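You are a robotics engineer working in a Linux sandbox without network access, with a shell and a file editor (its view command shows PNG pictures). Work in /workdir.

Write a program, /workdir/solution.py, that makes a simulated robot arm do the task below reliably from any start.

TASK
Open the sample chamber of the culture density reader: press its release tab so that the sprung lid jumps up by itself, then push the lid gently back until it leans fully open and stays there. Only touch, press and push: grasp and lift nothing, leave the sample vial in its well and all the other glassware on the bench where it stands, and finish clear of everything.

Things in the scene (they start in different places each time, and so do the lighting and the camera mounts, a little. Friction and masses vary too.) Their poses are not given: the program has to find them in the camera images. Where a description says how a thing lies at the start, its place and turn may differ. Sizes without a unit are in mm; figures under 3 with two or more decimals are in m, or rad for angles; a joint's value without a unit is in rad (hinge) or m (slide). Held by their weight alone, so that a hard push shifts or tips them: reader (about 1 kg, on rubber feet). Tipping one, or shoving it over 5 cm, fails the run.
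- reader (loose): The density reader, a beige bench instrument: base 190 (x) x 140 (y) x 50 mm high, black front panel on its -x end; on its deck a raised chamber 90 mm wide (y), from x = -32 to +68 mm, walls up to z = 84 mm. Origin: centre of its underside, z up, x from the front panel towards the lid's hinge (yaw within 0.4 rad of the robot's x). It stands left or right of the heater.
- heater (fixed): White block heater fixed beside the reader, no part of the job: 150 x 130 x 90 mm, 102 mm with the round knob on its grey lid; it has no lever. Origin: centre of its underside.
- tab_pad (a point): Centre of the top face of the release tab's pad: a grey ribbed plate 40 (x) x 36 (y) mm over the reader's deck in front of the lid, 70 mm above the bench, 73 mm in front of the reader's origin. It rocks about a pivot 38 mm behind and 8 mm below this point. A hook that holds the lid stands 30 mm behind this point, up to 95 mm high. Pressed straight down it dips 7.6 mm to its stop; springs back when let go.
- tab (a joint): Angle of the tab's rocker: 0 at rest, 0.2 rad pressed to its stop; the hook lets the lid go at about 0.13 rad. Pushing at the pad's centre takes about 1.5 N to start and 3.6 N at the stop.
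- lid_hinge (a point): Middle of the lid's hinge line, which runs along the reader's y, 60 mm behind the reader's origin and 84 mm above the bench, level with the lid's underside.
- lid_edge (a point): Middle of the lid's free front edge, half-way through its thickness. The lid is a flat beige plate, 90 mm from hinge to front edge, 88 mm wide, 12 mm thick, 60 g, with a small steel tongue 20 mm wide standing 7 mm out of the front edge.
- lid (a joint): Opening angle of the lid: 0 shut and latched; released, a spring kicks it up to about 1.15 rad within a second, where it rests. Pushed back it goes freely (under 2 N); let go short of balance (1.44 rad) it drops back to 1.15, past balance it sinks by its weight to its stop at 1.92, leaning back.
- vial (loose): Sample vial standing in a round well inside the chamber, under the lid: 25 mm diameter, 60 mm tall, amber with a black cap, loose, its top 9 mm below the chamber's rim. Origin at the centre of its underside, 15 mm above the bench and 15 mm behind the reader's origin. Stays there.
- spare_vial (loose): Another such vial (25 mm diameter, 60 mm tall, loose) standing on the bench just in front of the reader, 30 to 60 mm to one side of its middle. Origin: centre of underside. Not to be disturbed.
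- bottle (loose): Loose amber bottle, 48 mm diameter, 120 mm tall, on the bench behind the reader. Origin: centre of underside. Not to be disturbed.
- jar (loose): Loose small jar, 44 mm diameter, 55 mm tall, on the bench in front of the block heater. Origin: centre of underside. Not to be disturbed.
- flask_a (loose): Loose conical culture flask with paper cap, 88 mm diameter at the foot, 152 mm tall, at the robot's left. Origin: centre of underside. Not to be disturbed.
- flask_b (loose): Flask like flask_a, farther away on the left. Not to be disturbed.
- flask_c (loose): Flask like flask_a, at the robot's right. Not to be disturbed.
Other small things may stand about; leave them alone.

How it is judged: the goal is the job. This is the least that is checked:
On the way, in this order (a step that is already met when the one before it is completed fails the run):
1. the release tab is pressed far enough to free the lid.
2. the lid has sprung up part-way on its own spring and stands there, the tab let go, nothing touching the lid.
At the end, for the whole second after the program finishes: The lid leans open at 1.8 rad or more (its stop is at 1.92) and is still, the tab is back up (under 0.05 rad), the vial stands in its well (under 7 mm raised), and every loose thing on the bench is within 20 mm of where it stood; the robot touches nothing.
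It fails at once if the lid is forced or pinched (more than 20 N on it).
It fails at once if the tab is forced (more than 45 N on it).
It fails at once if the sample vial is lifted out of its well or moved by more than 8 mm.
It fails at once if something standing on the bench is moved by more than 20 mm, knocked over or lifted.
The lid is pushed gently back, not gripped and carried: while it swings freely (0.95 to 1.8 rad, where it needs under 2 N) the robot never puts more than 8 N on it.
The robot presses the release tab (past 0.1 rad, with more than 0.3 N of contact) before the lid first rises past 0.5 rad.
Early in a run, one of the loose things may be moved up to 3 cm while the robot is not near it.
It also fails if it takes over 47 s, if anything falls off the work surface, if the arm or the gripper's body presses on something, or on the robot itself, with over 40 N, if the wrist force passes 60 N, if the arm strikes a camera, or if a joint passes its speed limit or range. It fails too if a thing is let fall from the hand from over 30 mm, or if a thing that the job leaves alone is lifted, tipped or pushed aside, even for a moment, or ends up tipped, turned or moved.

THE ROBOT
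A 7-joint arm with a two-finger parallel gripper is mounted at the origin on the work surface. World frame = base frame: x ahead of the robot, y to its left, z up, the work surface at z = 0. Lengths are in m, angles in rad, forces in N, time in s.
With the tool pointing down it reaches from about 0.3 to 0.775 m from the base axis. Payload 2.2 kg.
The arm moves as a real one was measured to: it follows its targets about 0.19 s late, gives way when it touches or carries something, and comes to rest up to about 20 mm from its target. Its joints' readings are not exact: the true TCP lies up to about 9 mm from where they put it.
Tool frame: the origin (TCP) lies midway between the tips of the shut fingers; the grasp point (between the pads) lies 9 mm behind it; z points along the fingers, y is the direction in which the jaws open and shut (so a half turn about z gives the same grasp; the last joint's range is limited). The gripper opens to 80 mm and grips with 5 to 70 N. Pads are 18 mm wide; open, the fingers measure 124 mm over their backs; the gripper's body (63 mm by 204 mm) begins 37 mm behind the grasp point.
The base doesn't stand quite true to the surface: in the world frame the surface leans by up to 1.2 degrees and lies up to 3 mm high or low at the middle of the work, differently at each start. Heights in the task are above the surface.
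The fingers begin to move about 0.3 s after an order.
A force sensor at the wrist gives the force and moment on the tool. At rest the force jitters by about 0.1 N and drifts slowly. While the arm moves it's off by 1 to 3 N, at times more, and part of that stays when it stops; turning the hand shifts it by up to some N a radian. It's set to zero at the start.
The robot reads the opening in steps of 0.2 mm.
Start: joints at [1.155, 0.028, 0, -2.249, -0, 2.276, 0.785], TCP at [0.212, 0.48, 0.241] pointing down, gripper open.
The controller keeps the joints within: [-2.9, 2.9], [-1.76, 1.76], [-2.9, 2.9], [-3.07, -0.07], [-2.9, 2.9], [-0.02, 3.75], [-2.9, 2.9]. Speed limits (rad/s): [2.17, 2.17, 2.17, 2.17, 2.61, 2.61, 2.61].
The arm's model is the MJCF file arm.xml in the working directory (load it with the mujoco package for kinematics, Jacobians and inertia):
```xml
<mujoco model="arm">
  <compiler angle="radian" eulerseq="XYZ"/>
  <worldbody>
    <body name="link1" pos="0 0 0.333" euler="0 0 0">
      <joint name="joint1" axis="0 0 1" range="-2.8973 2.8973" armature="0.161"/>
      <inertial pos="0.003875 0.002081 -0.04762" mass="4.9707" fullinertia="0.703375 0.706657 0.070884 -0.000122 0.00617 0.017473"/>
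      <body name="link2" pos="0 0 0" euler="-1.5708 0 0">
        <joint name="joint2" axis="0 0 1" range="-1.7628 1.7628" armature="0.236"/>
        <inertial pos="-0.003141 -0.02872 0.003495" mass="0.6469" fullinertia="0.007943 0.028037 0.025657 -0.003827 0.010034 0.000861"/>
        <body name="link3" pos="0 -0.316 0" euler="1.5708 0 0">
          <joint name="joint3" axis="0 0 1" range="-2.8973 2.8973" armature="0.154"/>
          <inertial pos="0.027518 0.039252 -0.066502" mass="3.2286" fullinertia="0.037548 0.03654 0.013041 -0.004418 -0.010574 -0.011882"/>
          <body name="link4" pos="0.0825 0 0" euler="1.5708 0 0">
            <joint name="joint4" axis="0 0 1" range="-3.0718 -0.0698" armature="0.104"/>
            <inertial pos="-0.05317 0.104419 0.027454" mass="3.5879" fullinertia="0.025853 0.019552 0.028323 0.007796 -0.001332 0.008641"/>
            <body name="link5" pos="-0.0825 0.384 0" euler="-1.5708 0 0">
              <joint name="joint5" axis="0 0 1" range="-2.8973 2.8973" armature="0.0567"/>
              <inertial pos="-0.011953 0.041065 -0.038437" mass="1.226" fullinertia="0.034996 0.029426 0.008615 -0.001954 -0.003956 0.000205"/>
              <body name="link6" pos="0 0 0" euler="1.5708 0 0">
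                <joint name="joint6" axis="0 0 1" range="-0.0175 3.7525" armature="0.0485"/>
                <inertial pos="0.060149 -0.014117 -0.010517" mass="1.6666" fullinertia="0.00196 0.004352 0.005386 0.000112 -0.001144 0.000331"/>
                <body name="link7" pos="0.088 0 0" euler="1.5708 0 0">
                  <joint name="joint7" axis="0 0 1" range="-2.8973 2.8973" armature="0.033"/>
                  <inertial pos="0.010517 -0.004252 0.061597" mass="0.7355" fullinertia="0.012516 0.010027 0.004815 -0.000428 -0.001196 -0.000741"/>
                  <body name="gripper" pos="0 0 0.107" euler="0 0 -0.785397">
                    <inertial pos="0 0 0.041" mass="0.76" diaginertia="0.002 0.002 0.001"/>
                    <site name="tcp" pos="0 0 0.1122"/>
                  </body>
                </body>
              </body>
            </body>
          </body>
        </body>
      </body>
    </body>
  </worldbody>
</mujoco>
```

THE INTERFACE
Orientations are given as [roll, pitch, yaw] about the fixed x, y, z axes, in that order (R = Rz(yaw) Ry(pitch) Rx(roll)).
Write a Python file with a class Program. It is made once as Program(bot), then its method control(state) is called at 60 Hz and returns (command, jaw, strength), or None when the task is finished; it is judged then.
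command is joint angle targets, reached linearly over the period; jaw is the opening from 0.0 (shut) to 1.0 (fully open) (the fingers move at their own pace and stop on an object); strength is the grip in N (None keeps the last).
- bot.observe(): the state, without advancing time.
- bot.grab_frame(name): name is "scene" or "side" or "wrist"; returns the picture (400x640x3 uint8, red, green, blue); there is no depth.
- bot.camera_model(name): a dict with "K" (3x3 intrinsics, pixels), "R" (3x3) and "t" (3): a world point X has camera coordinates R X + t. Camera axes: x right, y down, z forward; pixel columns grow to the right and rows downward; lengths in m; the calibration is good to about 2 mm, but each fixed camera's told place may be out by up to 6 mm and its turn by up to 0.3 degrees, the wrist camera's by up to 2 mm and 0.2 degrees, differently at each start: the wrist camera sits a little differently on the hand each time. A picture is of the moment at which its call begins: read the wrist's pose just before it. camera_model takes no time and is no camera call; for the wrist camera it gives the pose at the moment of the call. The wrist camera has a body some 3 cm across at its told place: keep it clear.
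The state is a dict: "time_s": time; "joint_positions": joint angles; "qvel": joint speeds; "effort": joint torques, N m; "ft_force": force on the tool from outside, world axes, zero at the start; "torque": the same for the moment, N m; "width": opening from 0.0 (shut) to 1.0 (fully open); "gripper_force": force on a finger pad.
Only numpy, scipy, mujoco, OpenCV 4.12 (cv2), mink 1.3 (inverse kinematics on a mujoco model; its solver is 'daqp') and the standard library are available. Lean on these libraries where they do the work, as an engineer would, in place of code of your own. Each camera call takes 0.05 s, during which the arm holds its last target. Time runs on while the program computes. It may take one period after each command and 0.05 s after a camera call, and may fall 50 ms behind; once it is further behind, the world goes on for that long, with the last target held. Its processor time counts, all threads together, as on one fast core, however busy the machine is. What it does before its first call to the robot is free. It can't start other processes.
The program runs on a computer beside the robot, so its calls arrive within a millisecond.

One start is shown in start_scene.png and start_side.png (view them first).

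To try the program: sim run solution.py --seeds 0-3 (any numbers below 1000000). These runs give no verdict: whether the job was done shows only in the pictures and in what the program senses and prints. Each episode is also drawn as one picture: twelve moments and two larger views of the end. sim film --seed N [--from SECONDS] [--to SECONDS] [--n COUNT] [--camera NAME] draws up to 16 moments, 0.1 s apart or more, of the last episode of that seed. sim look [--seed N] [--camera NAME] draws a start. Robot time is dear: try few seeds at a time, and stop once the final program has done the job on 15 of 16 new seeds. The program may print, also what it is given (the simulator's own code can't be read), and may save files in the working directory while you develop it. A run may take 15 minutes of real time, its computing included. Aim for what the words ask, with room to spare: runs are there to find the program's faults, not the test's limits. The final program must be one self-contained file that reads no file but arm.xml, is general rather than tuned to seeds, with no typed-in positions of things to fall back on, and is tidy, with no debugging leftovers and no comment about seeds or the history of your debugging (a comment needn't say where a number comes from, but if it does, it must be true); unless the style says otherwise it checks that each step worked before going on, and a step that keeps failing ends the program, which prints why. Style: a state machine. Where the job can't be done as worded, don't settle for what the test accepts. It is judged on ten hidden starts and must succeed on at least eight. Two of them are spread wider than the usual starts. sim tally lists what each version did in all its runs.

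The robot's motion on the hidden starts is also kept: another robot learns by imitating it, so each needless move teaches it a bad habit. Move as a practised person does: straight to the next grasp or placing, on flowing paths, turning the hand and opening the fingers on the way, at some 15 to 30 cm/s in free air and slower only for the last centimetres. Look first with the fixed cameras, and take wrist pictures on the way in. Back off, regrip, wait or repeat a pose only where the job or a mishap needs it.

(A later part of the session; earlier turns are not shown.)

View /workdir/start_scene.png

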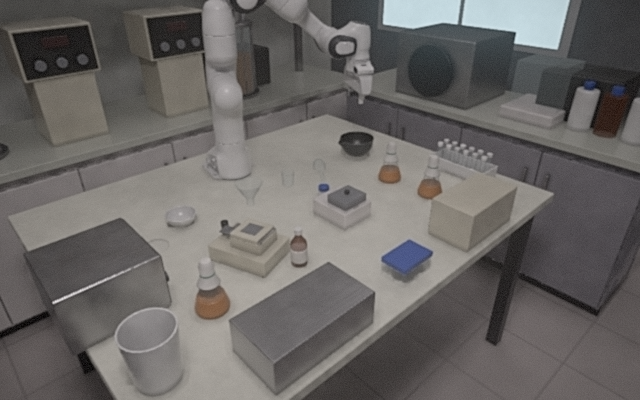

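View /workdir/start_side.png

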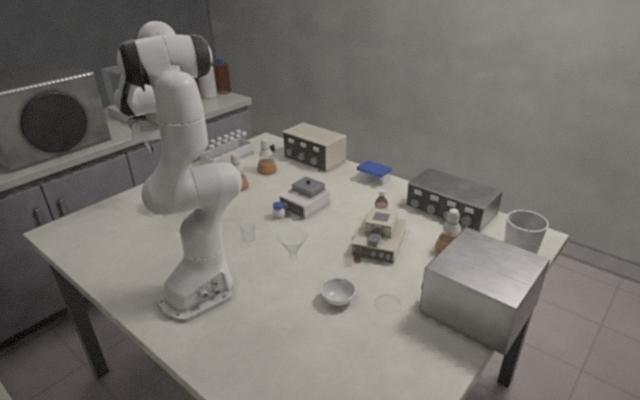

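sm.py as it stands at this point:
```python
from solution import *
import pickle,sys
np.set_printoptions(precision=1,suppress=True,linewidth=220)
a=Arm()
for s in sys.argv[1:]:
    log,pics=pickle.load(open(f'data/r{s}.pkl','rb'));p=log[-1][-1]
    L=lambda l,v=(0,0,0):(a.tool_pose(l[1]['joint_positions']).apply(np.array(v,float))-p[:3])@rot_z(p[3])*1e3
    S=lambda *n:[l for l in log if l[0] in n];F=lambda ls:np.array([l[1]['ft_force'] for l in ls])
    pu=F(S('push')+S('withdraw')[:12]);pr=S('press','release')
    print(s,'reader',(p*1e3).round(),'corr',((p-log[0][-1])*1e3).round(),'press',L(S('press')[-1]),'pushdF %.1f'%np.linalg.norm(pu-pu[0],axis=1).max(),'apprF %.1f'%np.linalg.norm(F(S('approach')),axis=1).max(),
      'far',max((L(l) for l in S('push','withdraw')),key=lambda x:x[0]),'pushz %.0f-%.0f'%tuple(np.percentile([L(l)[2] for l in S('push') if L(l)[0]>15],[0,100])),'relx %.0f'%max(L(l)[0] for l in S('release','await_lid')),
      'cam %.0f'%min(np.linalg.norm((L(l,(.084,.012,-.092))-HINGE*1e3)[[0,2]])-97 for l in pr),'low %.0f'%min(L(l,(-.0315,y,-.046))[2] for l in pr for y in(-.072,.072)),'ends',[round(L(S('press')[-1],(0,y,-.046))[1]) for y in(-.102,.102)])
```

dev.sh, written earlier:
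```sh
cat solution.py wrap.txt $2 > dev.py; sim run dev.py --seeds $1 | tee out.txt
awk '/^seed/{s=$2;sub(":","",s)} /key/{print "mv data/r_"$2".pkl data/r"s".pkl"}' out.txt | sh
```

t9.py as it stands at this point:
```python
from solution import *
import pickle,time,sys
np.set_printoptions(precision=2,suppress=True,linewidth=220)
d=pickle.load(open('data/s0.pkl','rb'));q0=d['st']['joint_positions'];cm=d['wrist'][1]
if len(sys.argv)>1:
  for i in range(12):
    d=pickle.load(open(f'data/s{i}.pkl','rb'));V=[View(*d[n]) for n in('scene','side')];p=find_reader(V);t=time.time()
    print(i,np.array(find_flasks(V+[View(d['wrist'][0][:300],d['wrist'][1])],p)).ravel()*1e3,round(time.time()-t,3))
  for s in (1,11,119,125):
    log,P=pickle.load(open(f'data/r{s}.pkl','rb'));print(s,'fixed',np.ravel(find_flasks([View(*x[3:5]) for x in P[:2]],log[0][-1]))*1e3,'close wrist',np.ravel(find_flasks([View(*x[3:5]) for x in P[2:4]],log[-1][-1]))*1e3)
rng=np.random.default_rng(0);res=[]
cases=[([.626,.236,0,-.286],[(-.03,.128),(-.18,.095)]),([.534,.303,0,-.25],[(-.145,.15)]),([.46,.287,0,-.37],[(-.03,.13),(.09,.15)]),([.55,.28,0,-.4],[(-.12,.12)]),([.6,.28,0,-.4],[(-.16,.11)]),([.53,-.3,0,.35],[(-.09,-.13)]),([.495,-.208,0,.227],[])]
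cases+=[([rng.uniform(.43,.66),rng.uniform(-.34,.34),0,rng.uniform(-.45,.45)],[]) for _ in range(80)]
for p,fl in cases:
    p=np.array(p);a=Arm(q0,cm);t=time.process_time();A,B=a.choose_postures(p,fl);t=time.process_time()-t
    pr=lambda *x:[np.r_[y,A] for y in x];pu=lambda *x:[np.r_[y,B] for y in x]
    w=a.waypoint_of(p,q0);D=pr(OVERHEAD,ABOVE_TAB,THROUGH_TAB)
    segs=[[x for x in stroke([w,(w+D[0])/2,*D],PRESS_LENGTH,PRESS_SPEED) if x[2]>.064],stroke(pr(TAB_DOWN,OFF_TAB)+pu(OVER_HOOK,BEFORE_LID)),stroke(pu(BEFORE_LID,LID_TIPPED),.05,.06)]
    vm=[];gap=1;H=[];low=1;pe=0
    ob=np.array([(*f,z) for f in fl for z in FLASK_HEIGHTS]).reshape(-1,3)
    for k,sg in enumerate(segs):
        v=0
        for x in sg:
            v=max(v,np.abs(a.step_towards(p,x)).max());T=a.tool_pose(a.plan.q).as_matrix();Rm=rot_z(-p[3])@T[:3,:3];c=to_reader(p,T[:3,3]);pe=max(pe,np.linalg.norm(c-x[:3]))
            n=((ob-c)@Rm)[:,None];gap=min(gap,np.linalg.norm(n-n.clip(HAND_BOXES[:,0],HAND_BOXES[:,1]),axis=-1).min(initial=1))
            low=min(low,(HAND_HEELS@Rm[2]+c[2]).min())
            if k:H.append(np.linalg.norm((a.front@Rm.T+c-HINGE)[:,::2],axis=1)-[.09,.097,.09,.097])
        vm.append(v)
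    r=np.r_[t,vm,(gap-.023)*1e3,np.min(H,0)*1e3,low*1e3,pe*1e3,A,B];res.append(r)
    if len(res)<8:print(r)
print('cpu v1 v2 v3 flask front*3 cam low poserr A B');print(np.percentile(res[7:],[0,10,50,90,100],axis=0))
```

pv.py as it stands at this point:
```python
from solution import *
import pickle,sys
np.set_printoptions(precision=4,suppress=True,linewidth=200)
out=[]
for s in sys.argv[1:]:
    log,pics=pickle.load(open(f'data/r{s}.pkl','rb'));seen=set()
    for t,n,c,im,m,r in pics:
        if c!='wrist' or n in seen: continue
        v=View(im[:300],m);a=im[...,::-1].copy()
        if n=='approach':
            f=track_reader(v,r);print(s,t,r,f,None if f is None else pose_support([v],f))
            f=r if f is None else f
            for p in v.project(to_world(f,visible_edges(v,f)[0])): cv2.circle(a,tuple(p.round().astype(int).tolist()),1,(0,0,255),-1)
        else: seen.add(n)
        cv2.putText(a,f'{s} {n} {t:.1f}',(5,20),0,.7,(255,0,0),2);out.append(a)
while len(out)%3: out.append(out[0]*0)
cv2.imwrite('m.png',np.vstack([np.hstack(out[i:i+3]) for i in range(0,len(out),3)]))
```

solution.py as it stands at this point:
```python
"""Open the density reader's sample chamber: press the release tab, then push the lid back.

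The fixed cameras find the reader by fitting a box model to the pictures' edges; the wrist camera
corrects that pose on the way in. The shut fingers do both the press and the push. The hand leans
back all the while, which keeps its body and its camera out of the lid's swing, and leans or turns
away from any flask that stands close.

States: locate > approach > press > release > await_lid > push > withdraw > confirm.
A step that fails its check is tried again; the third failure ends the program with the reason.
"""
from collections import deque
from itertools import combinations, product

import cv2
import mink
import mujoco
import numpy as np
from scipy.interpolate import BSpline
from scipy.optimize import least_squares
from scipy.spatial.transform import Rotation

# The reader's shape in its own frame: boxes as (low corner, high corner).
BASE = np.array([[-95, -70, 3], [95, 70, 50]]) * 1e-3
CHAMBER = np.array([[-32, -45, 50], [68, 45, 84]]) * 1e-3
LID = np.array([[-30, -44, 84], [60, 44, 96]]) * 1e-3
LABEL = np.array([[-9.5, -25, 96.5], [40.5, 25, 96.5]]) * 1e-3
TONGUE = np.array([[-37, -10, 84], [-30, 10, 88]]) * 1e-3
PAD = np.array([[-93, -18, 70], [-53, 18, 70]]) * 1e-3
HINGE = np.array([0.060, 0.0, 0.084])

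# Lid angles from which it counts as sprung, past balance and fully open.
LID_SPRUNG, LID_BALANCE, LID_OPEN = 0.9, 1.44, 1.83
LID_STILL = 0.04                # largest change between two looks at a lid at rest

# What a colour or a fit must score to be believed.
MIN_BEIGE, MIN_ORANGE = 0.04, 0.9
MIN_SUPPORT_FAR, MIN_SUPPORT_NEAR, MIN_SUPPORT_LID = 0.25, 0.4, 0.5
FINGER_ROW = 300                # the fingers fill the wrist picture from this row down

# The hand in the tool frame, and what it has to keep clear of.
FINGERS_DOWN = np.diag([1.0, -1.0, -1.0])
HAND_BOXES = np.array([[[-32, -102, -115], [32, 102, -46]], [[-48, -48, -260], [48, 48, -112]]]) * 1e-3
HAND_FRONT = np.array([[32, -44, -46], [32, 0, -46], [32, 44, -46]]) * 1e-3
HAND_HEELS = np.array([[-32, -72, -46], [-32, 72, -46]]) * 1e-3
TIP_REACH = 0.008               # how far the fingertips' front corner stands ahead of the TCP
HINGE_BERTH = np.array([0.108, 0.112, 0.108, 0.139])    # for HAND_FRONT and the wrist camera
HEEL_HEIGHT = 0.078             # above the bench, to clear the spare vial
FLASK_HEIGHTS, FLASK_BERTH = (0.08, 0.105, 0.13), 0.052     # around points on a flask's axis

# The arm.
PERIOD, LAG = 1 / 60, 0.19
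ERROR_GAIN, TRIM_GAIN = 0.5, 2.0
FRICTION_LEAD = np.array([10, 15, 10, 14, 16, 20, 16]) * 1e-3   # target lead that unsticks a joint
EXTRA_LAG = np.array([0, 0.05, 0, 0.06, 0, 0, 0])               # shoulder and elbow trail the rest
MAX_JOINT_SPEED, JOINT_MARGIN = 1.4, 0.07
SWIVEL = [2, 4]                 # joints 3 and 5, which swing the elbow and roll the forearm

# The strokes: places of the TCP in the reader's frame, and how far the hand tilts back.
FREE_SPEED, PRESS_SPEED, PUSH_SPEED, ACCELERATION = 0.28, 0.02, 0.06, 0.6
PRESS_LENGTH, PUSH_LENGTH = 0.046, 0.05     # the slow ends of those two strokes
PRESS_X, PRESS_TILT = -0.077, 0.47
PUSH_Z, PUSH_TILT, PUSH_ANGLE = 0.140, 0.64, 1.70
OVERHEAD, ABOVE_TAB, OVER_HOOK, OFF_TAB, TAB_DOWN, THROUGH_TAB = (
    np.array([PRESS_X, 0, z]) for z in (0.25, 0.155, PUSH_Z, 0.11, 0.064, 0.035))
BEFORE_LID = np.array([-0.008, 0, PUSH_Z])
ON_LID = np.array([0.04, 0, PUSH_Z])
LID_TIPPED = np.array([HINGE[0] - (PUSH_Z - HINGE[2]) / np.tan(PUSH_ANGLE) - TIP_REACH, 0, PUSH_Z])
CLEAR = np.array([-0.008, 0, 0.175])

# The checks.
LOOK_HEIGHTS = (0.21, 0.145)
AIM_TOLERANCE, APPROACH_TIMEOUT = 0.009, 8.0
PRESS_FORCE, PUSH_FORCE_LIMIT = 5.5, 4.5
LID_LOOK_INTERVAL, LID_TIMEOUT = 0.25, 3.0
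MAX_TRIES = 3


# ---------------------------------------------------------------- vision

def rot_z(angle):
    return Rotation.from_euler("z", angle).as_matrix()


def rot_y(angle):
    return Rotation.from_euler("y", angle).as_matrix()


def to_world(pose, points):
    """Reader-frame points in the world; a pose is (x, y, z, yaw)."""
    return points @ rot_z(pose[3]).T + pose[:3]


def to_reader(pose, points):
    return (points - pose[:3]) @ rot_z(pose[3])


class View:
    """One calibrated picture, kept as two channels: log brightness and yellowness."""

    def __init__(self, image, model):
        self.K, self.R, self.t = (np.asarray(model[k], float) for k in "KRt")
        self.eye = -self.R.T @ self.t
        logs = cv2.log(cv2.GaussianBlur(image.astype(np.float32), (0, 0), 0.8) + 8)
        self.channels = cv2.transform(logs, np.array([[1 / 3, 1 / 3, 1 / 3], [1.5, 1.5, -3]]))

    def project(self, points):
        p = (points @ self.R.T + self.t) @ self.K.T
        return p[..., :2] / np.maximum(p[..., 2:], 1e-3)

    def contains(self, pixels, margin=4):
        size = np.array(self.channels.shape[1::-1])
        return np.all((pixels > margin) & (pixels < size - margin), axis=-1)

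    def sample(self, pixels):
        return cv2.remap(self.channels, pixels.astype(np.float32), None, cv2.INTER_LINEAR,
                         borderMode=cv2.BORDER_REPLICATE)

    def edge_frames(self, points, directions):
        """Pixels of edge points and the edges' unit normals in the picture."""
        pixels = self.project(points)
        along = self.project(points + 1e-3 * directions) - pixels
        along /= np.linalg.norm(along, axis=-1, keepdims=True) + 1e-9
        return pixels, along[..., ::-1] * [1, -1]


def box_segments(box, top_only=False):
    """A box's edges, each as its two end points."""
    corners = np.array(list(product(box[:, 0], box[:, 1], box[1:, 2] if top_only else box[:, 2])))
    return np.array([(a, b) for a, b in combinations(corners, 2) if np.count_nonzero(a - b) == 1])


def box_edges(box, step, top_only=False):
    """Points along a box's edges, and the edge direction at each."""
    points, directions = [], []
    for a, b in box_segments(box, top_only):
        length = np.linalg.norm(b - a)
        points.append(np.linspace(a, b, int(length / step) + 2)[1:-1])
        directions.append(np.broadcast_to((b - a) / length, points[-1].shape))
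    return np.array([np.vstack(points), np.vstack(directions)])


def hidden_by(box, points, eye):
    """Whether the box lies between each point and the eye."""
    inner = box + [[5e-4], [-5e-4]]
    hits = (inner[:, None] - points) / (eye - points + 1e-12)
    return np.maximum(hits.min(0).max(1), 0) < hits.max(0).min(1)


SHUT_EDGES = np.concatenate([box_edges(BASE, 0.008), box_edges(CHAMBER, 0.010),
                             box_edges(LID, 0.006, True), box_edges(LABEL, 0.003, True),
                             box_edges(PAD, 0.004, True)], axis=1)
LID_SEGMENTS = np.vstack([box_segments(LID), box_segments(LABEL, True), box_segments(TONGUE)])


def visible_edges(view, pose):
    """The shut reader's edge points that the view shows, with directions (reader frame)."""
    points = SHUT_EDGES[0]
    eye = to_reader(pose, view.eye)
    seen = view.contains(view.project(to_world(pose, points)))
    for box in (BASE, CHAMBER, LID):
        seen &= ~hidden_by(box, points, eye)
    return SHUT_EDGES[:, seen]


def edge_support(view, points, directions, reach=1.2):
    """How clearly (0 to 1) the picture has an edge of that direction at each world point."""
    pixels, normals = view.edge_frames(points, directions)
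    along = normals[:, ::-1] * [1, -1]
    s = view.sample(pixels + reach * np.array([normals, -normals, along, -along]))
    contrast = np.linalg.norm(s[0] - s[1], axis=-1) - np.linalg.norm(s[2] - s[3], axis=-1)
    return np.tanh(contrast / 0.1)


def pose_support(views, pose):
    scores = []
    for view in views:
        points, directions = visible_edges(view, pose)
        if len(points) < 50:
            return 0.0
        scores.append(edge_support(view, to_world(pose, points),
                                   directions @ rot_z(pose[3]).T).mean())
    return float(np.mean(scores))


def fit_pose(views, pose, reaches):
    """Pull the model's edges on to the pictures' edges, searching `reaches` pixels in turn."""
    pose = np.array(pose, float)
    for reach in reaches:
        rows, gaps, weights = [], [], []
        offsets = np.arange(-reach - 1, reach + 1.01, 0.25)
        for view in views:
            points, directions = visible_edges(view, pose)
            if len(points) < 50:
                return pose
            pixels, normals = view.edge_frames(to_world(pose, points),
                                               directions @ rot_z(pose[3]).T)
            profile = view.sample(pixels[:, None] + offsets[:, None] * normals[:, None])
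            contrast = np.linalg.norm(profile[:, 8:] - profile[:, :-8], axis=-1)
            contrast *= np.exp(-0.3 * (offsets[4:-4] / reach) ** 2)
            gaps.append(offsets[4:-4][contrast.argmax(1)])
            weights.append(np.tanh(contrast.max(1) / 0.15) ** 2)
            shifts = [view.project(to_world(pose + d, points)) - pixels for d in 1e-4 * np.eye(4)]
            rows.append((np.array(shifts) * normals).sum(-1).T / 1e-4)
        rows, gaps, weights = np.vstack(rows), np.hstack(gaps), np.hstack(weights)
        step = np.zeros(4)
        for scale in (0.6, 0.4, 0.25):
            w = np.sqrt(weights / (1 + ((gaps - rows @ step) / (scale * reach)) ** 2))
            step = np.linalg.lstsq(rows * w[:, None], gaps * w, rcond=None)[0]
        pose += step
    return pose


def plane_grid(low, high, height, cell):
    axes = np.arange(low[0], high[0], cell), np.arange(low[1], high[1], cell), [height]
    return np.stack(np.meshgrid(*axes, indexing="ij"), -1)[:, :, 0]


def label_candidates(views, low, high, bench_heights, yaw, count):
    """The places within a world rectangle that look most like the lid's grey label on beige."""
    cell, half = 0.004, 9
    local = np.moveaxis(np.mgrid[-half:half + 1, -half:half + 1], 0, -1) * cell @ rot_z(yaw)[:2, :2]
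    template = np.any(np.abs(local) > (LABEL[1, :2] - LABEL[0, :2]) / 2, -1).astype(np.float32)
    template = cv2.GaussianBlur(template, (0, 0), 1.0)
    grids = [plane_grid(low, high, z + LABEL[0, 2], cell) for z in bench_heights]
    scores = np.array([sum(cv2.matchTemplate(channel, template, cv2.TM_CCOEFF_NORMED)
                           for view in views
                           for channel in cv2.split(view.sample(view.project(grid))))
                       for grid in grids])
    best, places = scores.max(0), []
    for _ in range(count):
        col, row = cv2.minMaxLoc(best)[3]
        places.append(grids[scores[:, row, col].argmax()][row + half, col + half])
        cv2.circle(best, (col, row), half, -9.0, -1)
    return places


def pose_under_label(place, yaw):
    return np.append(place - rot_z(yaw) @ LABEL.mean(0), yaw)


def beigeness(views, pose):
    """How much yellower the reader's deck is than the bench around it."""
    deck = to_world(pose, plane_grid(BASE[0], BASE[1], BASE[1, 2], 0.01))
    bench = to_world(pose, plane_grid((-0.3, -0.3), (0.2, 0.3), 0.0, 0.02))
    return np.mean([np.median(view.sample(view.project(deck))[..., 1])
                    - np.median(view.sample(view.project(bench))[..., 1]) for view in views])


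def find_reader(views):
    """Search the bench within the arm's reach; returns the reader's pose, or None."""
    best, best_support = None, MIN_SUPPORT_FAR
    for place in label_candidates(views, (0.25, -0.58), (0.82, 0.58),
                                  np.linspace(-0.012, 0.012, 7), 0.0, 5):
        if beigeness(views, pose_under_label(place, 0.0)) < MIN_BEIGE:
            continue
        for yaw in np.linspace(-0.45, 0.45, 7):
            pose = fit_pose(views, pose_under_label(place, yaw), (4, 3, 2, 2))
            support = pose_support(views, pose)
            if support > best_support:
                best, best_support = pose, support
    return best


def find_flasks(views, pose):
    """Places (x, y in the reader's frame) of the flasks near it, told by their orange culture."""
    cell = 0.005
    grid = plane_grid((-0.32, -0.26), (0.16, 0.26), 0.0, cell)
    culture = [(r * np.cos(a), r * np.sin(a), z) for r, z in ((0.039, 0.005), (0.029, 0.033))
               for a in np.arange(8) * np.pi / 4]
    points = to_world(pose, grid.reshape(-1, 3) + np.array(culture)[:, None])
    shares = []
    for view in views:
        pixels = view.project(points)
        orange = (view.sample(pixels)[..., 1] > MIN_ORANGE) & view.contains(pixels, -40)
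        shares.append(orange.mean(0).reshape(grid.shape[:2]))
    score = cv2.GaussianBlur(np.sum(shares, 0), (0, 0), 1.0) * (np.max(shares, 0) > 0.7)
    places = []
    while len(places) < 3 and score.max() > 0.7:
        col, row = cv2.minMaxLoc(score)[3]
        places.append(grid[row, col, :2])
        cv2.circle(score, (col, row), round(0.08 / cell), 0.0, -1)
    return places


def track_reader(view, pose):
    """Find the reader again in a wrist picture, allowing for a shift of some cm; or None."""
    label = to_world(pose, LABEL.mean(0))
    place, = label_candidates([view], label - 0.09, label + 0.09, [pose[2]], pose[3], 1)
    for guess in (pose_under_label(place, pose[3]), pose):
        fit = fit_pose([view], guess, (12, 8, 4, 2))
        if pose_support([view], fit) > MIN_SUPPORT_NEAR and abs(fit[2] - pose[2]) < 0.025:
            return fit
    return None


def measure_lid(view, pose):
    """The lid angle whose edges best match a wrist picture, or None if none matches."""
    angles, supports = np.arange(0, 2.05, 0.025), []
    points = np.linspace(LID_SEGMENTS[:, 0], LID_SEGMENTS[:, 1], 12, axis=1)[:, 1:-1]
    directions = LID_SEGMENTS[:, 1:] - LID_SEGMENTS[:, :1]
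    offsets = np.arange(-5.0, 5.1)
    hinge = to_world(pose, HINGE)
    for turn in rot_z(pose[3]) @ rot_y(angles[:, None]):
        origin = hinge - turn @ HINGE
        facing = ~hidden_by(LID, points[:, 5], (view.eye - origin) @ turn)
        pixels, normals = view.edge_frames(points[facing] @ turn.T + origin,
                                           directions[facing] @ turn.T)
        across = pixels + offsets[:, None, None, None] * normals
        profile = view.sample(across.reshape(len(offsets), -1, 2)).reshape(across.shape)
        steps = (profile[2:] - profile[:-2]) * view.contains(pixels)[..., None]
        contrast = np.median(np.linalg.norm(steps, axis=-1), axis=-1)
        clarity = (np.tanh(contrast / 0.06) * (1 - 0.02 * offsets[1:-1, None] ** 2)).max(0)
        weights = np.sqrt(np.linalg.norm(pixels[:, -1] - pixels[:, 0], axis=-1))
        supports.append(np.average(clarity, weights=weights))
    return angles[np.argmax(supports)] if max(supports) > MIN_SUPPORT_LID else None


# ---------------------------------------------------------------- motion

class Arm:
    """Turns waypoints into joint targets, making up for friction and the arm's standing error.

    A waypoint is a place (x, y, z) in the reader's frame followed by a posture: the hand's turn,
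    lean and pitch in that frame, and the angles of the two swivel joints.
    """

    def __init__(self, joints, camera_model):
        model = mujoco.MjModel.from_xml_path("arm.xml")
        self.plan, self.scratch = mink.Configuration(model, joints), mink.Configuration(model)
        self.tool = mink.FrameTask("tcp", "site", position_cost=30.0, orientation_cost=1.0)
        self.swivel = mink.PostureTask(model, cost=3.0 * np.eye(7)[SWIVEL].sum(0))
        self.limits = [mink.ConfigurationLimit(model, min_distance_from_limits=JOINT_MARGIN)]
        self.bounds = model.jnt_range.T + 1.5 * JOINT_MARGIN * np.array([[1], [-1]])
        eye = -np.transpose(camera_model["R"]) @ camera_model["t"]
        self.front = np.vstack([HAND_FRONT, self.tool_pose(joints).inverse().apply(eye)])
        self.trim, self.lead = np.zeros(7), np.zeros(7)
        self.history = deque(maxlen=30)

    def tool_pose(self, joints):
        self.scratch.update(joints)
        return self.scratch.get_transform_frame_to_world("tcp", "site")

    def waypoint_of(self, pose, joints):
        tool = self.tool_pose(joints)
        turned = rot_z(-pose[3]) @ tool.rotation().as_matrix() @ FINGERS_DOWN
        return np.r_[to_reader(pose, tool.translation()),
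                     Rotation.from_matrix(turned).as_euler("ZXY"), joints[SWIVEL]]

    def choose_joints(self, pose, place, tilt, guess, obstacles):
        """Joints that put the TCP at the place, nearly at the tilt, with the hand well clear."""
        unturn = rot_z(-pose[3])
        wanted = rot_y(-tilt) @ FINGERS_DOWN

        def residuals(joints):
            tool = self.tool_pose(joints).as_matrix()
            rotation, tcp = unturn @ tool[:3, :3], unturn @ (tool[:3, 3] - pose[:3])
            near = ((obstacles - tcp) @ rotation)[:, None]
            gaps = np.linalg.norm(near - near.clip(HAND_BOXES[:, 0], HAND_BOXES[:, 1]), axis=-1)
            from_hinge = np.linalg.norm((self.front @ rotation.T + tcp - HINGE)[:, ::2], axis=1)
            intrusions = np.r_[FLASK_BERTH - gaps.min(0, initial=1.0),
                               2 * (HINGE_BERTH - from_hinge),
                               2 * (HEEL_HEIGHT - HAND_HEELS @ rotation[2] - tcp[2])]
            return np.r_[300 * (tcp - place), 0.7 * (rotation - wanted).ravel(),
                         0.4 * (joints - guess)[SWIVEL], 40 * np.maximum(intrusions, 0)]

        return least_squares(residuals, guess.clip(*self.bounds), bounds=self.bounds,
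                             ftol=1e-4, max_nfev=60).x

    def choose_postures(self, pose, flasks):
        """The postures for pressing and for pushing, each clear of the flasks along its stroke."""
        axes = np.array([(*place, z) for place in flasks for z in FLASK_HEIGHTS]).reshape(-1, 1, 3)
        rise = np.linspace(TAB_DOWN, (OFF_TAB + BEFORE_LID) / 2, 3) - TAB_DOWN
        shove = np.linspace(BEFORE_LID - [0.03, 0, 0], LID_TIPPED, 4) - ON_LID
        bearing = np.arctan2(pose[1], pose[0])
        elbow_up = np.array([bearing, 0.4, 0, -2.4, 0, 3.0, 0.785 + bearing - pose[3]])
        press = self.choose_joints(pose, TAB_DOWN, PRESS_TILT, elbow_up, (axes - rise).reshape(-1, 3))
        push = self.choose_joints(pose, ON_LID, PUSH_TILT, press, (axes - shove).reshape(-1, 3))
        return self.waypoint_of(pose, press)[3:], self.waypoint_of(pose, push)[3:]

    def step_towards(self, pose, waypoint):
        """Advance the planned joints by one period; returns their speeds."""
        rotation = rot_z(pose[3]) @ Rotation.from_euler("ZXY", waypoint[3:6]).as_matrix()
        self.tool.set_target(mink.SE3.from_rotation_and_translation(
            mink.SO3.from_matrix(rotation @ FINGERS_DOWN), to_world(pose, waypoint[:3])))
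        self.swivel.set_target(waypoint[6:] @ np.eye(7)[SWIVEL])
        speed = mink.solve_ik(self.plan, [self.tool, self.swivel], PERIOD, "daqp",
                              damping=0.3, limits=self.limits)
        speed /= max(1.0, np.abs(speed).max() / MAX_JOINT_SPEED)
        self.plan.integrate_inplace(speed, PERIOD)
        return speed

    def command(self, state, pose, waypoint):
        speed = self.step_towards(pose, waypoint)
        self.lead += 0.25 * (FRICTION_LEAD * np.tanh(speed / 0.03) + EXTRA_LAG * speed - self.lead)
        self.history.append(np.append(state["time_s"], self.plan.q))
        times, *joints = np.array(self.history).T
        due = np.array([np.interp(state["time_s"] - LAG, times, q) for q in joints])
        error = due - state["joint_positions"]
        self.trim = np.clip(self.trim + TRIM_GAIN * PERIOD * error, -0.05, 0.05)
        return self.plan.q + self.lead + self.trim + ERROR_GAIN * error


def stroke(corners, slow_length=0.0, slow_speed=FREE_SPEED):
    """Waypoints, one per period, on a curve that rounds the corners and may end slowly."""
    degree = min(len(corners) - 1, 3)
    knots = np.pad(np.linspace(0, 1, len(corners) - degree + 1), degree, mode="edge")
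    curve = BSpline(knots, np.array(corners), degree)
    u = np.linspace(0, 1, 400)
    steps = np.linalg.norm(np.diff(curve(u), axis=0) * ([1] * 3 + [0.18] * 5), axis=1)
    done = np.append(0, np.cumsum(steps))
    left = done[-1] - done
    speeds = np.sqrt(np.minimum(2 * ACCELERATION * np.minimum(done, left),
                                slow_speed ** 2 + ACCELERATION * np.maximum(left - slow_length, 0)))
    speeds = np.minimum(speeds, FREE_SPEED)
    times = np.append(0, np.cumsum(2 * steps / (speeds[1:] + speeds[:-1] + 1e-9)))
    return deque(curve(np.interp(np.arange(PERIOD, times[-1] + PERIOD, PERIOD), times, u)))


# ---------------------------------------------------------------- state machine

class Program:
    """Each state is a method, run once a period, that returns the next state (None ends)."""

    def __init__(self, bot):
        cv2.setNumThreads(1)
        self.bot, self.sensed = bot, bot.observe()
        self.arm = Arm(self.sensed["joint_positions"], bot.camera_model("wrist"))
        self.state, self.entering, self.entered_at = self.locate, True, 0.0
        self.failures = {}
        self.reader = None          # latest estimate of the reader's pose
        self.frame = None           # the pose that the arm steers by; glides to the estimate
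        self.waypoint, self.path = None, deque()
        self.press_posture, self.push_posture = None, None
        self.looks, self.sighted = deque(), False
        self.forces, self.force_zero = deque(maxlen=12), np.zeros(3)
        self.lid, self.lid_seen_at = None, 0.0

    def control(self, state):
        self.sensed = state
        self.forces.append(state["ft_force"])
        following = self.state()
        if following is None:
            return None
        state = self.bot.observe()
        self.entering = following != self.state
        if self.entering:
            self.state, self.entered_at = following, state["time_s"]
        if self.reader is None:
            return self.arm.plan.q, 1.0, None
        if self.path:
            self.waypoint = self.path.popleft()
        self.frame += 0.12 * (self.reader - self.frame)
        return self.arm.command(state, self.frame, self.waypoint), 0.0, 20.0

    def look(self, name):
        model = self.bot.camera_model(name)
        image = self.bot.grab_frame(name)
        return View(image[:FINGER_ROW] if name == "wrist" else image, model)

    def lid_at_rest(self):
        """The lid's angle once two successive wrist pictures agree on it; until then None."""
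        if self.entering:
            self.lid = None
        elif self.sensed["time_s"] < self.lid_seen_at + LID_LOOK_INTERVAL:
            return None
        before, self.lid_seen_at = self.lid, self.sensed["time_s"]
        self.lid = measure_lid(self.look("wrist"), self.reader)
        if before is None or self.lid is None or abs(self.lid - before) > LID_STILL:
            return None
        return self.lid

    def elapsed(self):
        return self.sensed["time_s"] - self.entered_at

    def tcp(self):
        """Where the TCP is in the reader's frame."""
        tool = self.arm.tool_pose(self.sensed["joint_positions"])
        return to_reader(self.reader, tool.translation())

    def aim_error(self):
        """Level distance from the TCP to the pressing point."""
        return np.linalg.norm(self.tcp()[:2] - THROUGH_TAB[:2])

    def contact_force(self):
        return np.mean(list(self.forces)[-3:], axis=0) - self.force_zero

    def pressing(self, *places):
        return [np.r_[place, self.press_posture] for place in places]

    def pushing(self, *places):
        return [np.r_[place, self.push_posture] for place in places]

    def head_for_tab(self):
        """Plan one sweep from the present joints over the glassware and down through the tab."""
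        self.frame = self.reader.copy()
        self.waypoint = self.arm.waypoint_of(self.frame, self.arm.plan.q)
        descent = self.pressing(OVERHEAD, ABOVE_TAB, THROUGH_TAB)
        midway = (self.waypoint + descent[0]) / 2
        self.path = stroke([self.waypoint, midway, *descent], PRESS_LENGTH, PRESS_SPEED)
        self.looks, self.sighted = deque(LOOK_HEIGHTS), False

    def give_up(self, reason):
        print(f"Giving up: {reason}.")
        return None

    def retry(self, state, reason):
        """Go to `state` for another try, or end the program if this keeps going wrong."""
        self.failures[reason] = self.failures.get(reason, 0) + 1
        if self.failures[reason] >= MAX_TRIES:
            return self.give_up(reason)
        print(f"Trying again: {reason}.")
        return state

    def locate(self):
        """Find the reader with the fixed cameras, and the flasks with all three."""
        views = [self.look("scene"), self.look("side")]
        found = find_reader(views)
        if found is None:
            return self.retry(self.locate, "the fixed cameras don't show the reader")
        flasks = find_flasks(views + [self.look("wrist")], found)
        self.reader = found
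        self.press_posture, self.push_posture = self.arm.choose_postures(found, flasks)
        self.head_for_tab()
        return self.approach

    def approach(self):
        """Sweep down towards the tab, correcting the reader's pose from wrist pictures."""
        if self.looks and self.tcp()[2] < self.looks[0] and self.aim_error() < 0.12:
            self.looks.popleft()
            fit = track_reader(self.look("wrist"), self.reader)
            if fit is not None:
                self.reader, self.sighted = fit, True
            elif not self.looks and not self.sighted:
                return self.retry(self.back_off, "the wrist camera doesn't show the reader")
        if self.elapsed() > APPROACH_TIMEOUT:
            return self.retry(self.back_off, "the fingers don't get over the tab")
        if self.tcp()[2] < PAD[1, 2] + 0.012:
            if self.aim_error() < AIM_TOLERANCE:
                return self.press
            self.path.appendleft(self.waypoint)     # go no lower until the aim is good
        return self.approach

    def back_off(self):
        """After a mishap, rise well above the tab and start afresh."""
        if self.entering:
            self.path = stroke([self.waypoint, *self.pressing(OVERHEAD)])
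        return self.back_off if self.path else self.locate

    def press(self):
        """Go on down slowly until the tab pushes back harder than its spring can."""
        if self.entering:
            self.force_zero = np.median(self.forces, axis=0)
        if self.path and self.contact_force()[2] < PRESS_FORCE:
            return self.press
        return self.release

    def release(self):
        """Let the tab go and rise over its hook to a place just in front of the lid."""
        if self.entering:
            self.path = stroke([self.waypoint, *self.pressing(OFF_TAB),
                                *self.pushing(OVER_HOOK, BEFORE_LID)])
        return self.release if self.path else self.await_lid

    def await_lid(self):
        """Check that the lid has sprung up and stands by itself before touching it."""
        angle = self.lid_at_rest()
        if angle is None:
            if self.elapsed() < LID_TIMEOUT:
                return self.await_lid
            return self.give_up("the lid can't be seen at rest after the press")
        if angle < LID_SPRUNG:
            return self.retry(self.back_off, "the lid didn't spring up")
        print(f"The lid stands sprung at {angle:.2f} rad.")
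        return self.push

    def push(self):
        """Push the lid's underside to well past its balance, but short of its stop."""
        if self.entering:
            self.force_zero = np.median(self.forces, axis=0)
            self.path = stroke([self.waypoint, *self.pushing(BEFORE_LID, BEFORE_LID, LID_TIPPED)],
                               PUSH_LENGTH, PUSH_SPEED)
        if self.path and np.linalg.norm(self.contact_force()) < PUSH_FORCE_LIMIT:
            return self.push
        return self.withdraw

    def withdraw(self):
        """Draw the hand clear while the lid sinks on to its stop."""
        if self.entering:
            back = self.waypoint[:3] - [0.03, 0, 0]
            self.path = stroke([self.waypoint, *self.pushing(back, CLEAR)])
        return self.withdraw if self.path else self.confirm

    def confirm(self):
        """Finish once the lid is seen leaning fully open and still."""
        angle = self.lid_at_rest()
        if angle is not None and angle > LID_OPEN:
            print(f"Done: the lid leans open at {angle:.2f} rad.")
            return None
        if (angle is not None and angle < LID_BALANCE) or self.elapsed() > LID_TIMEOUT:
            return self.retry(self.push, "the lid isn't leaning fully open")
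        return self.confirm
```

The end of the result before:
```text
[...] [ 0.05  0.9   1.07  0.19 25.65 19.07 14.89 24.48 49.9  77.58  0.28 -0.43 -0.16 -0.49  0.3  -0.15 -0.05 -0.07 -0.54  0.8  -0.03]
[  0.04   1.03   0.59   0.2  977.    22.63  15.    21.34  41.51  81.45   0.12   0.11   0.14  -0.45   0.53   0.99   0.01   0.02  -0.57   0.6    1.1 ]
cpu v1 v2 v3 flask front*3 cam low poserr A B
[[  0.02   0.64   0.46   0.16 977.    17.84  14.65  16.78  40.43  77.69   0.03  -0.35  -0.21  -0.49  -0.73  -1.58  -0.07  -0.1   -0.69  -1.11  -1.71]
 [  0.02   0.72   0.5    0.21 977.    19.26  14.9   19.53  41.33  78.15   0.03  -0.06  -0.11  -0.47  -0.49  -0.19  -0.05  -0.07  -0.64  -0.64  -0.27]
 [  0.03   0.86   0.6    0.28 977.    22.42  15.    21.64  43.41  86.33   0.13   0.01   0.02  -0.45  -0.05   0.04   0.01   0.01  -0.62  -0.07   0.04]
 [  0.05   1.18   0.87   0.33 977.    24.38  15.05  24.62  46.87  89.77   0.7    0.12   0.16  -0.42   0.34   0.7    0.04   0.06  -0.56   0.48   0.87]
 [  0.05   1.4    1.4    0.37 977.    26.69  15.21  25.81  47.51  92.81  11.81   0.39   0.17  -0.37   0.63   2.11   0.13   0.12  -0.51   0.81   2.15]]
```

```bash
cd /workdir; sed -i 's/if len(res)<8:print(r)/if len(res)<8 or max(vm)>1.3:print(p,r)/' t9.py; python t9.py | sed -n '8,30p'
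cat > t10.py <<'E'
from solution import *
import pickle
rows=[]
for i,c in ((1,(.582,-.48)),(2,(.519,.483)),(11,(.486,.413)),(8,(.45,.43))):
    d=pickle.load(open(f'data/s{i}.pkl','rb'));r=[]
    for n,h in(('scene',25),('side',25),('wrist',80)):
        v=View(*d[n]);u=tuple(v.project(np.array([*c,.02])).tolist())
        for im in (d[n][0][...,::-1].copy(),cv2.applyColorMap((np.clip(v.channels[...,1]//.25*.25/2,0,1)*255).astype('u1'),cv2.COLORMAP_JET)):
            r.append(cv2.resize(cv2.getRectSubPix(im,(2*h,2*h),u),(250,250)))
    rows.append(np.hstack(r))
bar=cv2.applyColorMap(np.tile((np.linspace(0,1.99,1500)//.25*.25/2*255).astype('u1'),(25,1)),cv2.COLORMAP_JET)
cv2.imwrite('m.png',np.vstack(rows+[bar]))
E
python t10.py
```

View /workdir/m.png

```text
[ 0.44  0.15  0.   -0.44] [  0.05   1.4    0.95   0.22 977.    26.69  14.65  16.78  41.91  77.99   0.95   0.12   0.17  -0.47  -0.36   0.48   0.13   0.12  -0.69  -0.54   0.78]
[ 0.45  0.23  0.   -0.39] [  0.05   1.4    1.16   0.25 977.    23.55  15.21  20.6   41.87  78.15   1.06   0.11   0.17  -0.47  -0.66   0.36   0.04   0.06  -0.63  -1.11   0.43]
[ 0.43 -0.09  0.   -0.38] [  0.03   1.4    0.93   0.27 977.    20.36  14.77  23.15  40.52  77.69   9.18  -0.32  -0.21  -0.42  -0.07  -1.58  -0.02  -0.03  -0.51  -0.06  -1.71]
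[ 0.44 -0.08  0.   -0.06] [  0.04   1.18   1.4    0.28 977.    18.88  14.91  24.94  41.44  86.58   3.55  -0.12  -0.1   -0.41   0.1    0.34  -0.05  -0.07  -0.62   0.16   0.22]
[ 0.45 -0.    0.    0.22] [  0.05   1.4    0.78   0.27 977.    23.4   14.93  20.41  41.17  77.85  11.81   0.28   0.16  -0.49   0.03   1.75   0.03   0.04  -0.55   0.02   1.87]
[ 0.47 -0.08  0.   -0.39] [  0.03   1.31   0.62   0.27 977.    24.12  14.97  19.84  43.51  87.47   0.16   0.03   0.06  -0.45  -0.08   0.13   0.04   0.05  -0.64  -0.13   0.21]
cpu v1 v2 v3 flask front*3 cam low poserr A B
[[  0.02   0.64   0.46   0.16 977.    17.84  14.65  16.78  40.43  77.69   0.03  -0.35  -0.21  -0.49  -0.73  -1.58  -0.07  -0.1   -0.69  -1.11  -1.71]
 [  0.02   0.72   0.5    0.21 977.    19.26  14.9   19.53  41.33  78.15   0.03  -0.06  -0.11  -0.47  -0.49  -0.19  -0.05  -0.07  -0.64  -0.64  -0.27]
 [  0.03   0.86   0.6    0.28 977.    22.42  15.    21.64  43.41  86.33   0.13   0.01   0.02  -0.45  -0.05   0.04   0.01   0.01  -0.62  -0.07   0.04]
 [  0.04   1.18   0.87   0.33 977.    24.38  15.05  24.62  46.87  89.77   0.7    0.12   0.16  -0.42   0.34   0.7    0.04   0.06  -0.56   0.48   0.87]
 [  0.05   1.4    1.4    0.37 977.    26.69  15.21  25.81  47.51  92.81  11.81   0.39   0.17  -0.37   0.63   2.11   0.13   0.12  -0.51   0.81   2.15]]
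```

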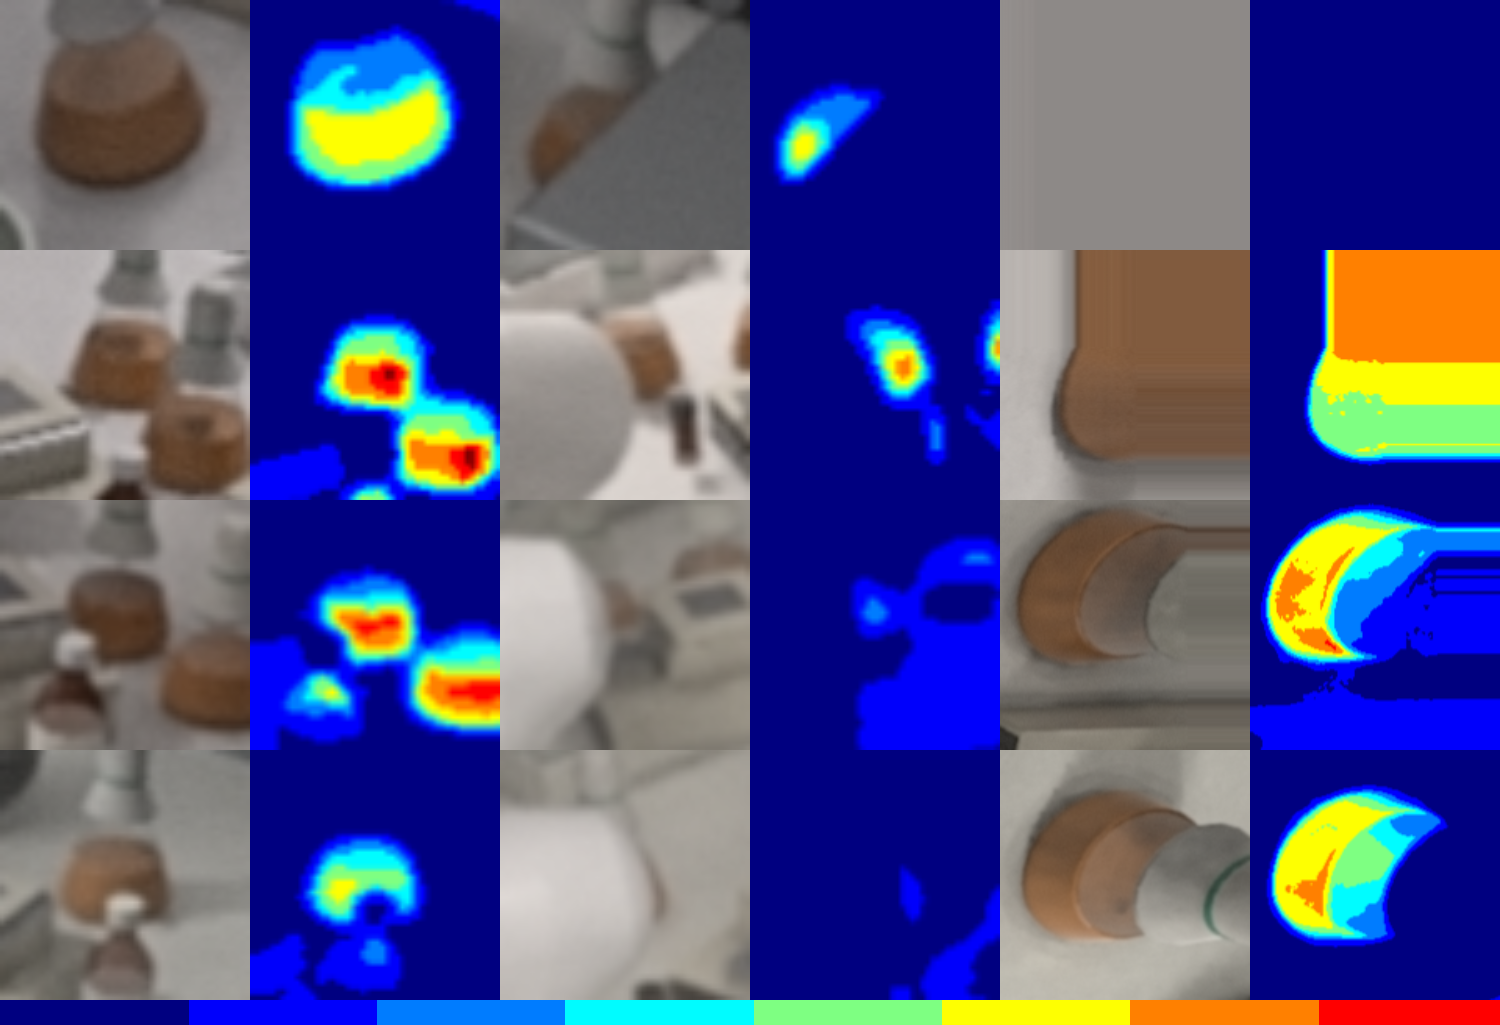

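```bash
cd /workdir; python - <<'E'
s=open('solution.py').read()
def R(a,b):
    global s
    assert s.count(a)==1,a
    s=s.replace(a,b)
def B(a,b,new):
    global s
    i=s.index(a);j=s.index(b,i) if b else len(s);s=s[:i]+new+s[j:]
B("    culture = [","    places = []\n    while",'''    centres = to_world(pose, grid.reshape(-1, 3))
    shares = []
    for view in views:
        toward = (view.eye - centres) * [1, 1, 0]
        toward /= np.linalg.norm(toward, axis=1, keepdims=True)
        near_side = toward @ rot_z(np.linspace(-1.5, 1.5, 7)[:, None])
        foot, wall, outside = (
            view.orange_at(centres + radius * near_side + [0, 0, z]).mean(0).reshape(grid.shape[:2])
            for radius, z in ((0.038, 0.008), (0.033, 0.028), (0.054, 0.0)))
        shares.append((foot + wall) / 2 - outside)
    score = np.sum(shares, 0) * (np.max(shares, 0) > 0.6)
''')
R("score.max() > 0.7","score.max() > 0.6")
R("    def edge_frames",'''    def orange_at(self, points):
        pixels = self.project(points)
        return (self.sample(pixels)[..., 1] > MIN_ORANGE) & self.contains(pixels, -20)

    def edge_frames''')
R("0.04, 0.9","0.04, 0.7")
R("1.5 * JOINT_MARGIN","1.2 * JOINT_MARGIN")
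R("40 * np.maximum(intrusions, 0)]","40 * np.maximum(intrusions, 0),\n                         10 * max(abs(rotation[0, 1]) - np.sin(MAX_TURN), 0)]")
R("HINGE_BERTH = np","MAX_TURN = 0.4                  # how far the hand may turn aside from the reader's axis\nHINGE_BERTH = np")
R("        speed /= max(1.0, np.abs(speed).max() / MAX_JOINT_SPEED)\n","        excess = np.abs(speed).max() / MAX_JOINT_SPEED\n        self.behind = excess > 1.5\n        speed /= max(1.0, excess)\n")
R("        self.history = deque(maxlen=30)\n","        self.history = deque(maxlen=30)\n        self.behind = False         # the joint speed cap has held the plan back from its waypoint\n")
R("        if self.path:\n            self.waypoint =","        if self.path and not self.arm.behind:\n            self.waypoint =")
open('solution.py','w').write(s)
E
python t9.py 1 | head -24
sed -i 's/def find_reader(v): return _fr(v)+\[0.022,0.022,0,0\]/def find_reader(v):\n    r=_fr(v);print("found",r);return None if r is None else r+[0.022,0.022,0,0]/' fault.txt
sed -i "s/if c!='wrist' or n in seen/if c!='wrist' or n in seen or n=='locate'/" pv.py
cat >> wrap.txt <<'E'
_ff=find_flasks
def find_flasks(v,p):
    r=_ff(v,p);print('flasks',(np.array(r)*1e3).round().tolist());return r
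E
sh dev.sh 9 fault.txt; sh dev.sh 119; python sm.py 9 119
```

```text
0 [] 0.04
1 [ -35. -170.] 0.04
2 [-115.  210.   10.  175.] 0.039
3 [] 0.04
4 [-210.  230.] 0.042
5 [ 110. -155.] 0.044
6 [-50. 190. 135. 195.] 0.043
7 [] 0.042
8 [ 30. 220.] 0.039
9 [ -20. -215.] 0.041
10 [] 0.038
11 [-45. 160.  60. 170.] 0.043
1 fixed [ -35. -170.] close wrist [ -40. -170.]
11 fixed [ 60. 170. -45. 140.] close wrist [ 75. 165. -45. 145.]
119 fixed [ -55.  165. -225.  120.] close wrist [ -55.  145. -190.  110.]
125 fixed [ 75. 175.] close wrist [-165.  150.   85.  160.]
[ 0.63  0.24  0.   -0.29] [ 0.03  0.78  0.5   0.24 24.06 26.13 14.75 17.35 39.22 83.09  0.09 -0.06  0.15 -0.4  -0.37 -0.51  0.03  0.1  -0.58 -0.4  -0.52]
[ 0.53  0.3   0.   -0.25] [ 0.05  0.75  0.71  0.21 31.11 22.37 15.08 21.77 41.92 87.61  0.39  0.04  0.07 -0.43 -0.66 -0.03  0.01  0.02 -0.6  -0.85 -0.06]
[ 0.46  0.29  0.   -0.37] [ 0.05  1.11  0.86  0.18 27.89 25.27 14.74 18.2  41.8  86.38  0.09  0.23 -0.1  -0.41 -0.55 -0.8   0.01  0.08 -0.53 -0.62 -0.91]
[ 0.55  0.28  0.   -0.4 ] [ 0.04  0.85  1.06  0.19 14.05 24.05 14.97 19.73 40.69 75.18  0.28  0.36  0.19 -0.5  -0.37  0.17  0.03  0.06 -0.55 -0.83  0.06]
[ 0.6   0.28  0.   -0.4 ] [ 0.04  0.74  1.09  0.2  16.24 23.26 14.98 20.6  40.84 76.41  0.16  0.41  0.17 -0.51 -0.28  0.08  0.03  0.04 -0.55 -0.69 -0.08]
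[ 0.53 -0.3   0.    0.35] [ 0.05  0.88  1.08  0.19 24.39 19.17 14.84 24.31 45.9  77.14  0.24 -0.41 -0.19 -0.46  0.25 -0.11 -0.04 -0.07 -0.52  0.77  0.03]
[ 0.49 -0.21  0.    0.23] [  0.04   1.04   0.6    0.2  977.    22.6   15.01  21.38  41.51  81.65   0.11   0.11   0.13  -0.45   0.57   0.97   0.01   0.02  -0.57   0.64   1.08]
[ 0.5  -0.05  0.   -0.42] [  0.03   1.3    1.4    0.28 977.     8.1    4.19  18.92  63.44 100.41   0.06   2.74   0.05  -0.18   0.05   0.15   2.71  -0.32   0.24   0.27   0.34]
seed 9: ran (15.97 s, 0.11 s of it while the program computed)
  peaks (forces smoothed over 0.04 s; joint_speed as a share of its limit): {'wrist_N': 12.37, 'joint_speed': 0.46}
  printed:
    found [ 0.4826069  -0.19859483 -0.00177381  0.2145568 ]
    flasks [[-50.0, -230.0]]
    Trying again: the lid didn't spring up.
    found [ 0.48272934 -0.19853838 -0.00192727  0.21322449]
    flasks [[-45.0, -240.0]]
    The lid stands sprung at 1.15 rad.
    Trying again: the lid isn't leaning fully open.
    Done: the lid leans open at 1.95 rad.
    key 319270
seed 9 drawn, picture: /workdir/pics/film_20_9.png
1 run
seed 119: ran (9.44 s, 0.11 s of it while the program computed)
  peaks (forces smoothed over 0.04 s; joint_speed as a share of its limit): {'wrist_N': 10.38, 'joint_speed': 0.32}
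  printed:
    flasks [[-190.0, 120.0], [-55.0, 165.0]]
    The lid stands sprung at 1.10 rad.
    Done: the lid leans open at 1.93 rad.
    key 940717
seed 119 drawn, picture: /workdir/pics/film_21_119.png
1 run
Traceback (most recent call last):
  File "/workdir/sm.py", line 4, in <module>
    a=Arm()
TypeError: Arm.__init__() missing 2 required positional arguments: 'joints' and 'camera_model'
```

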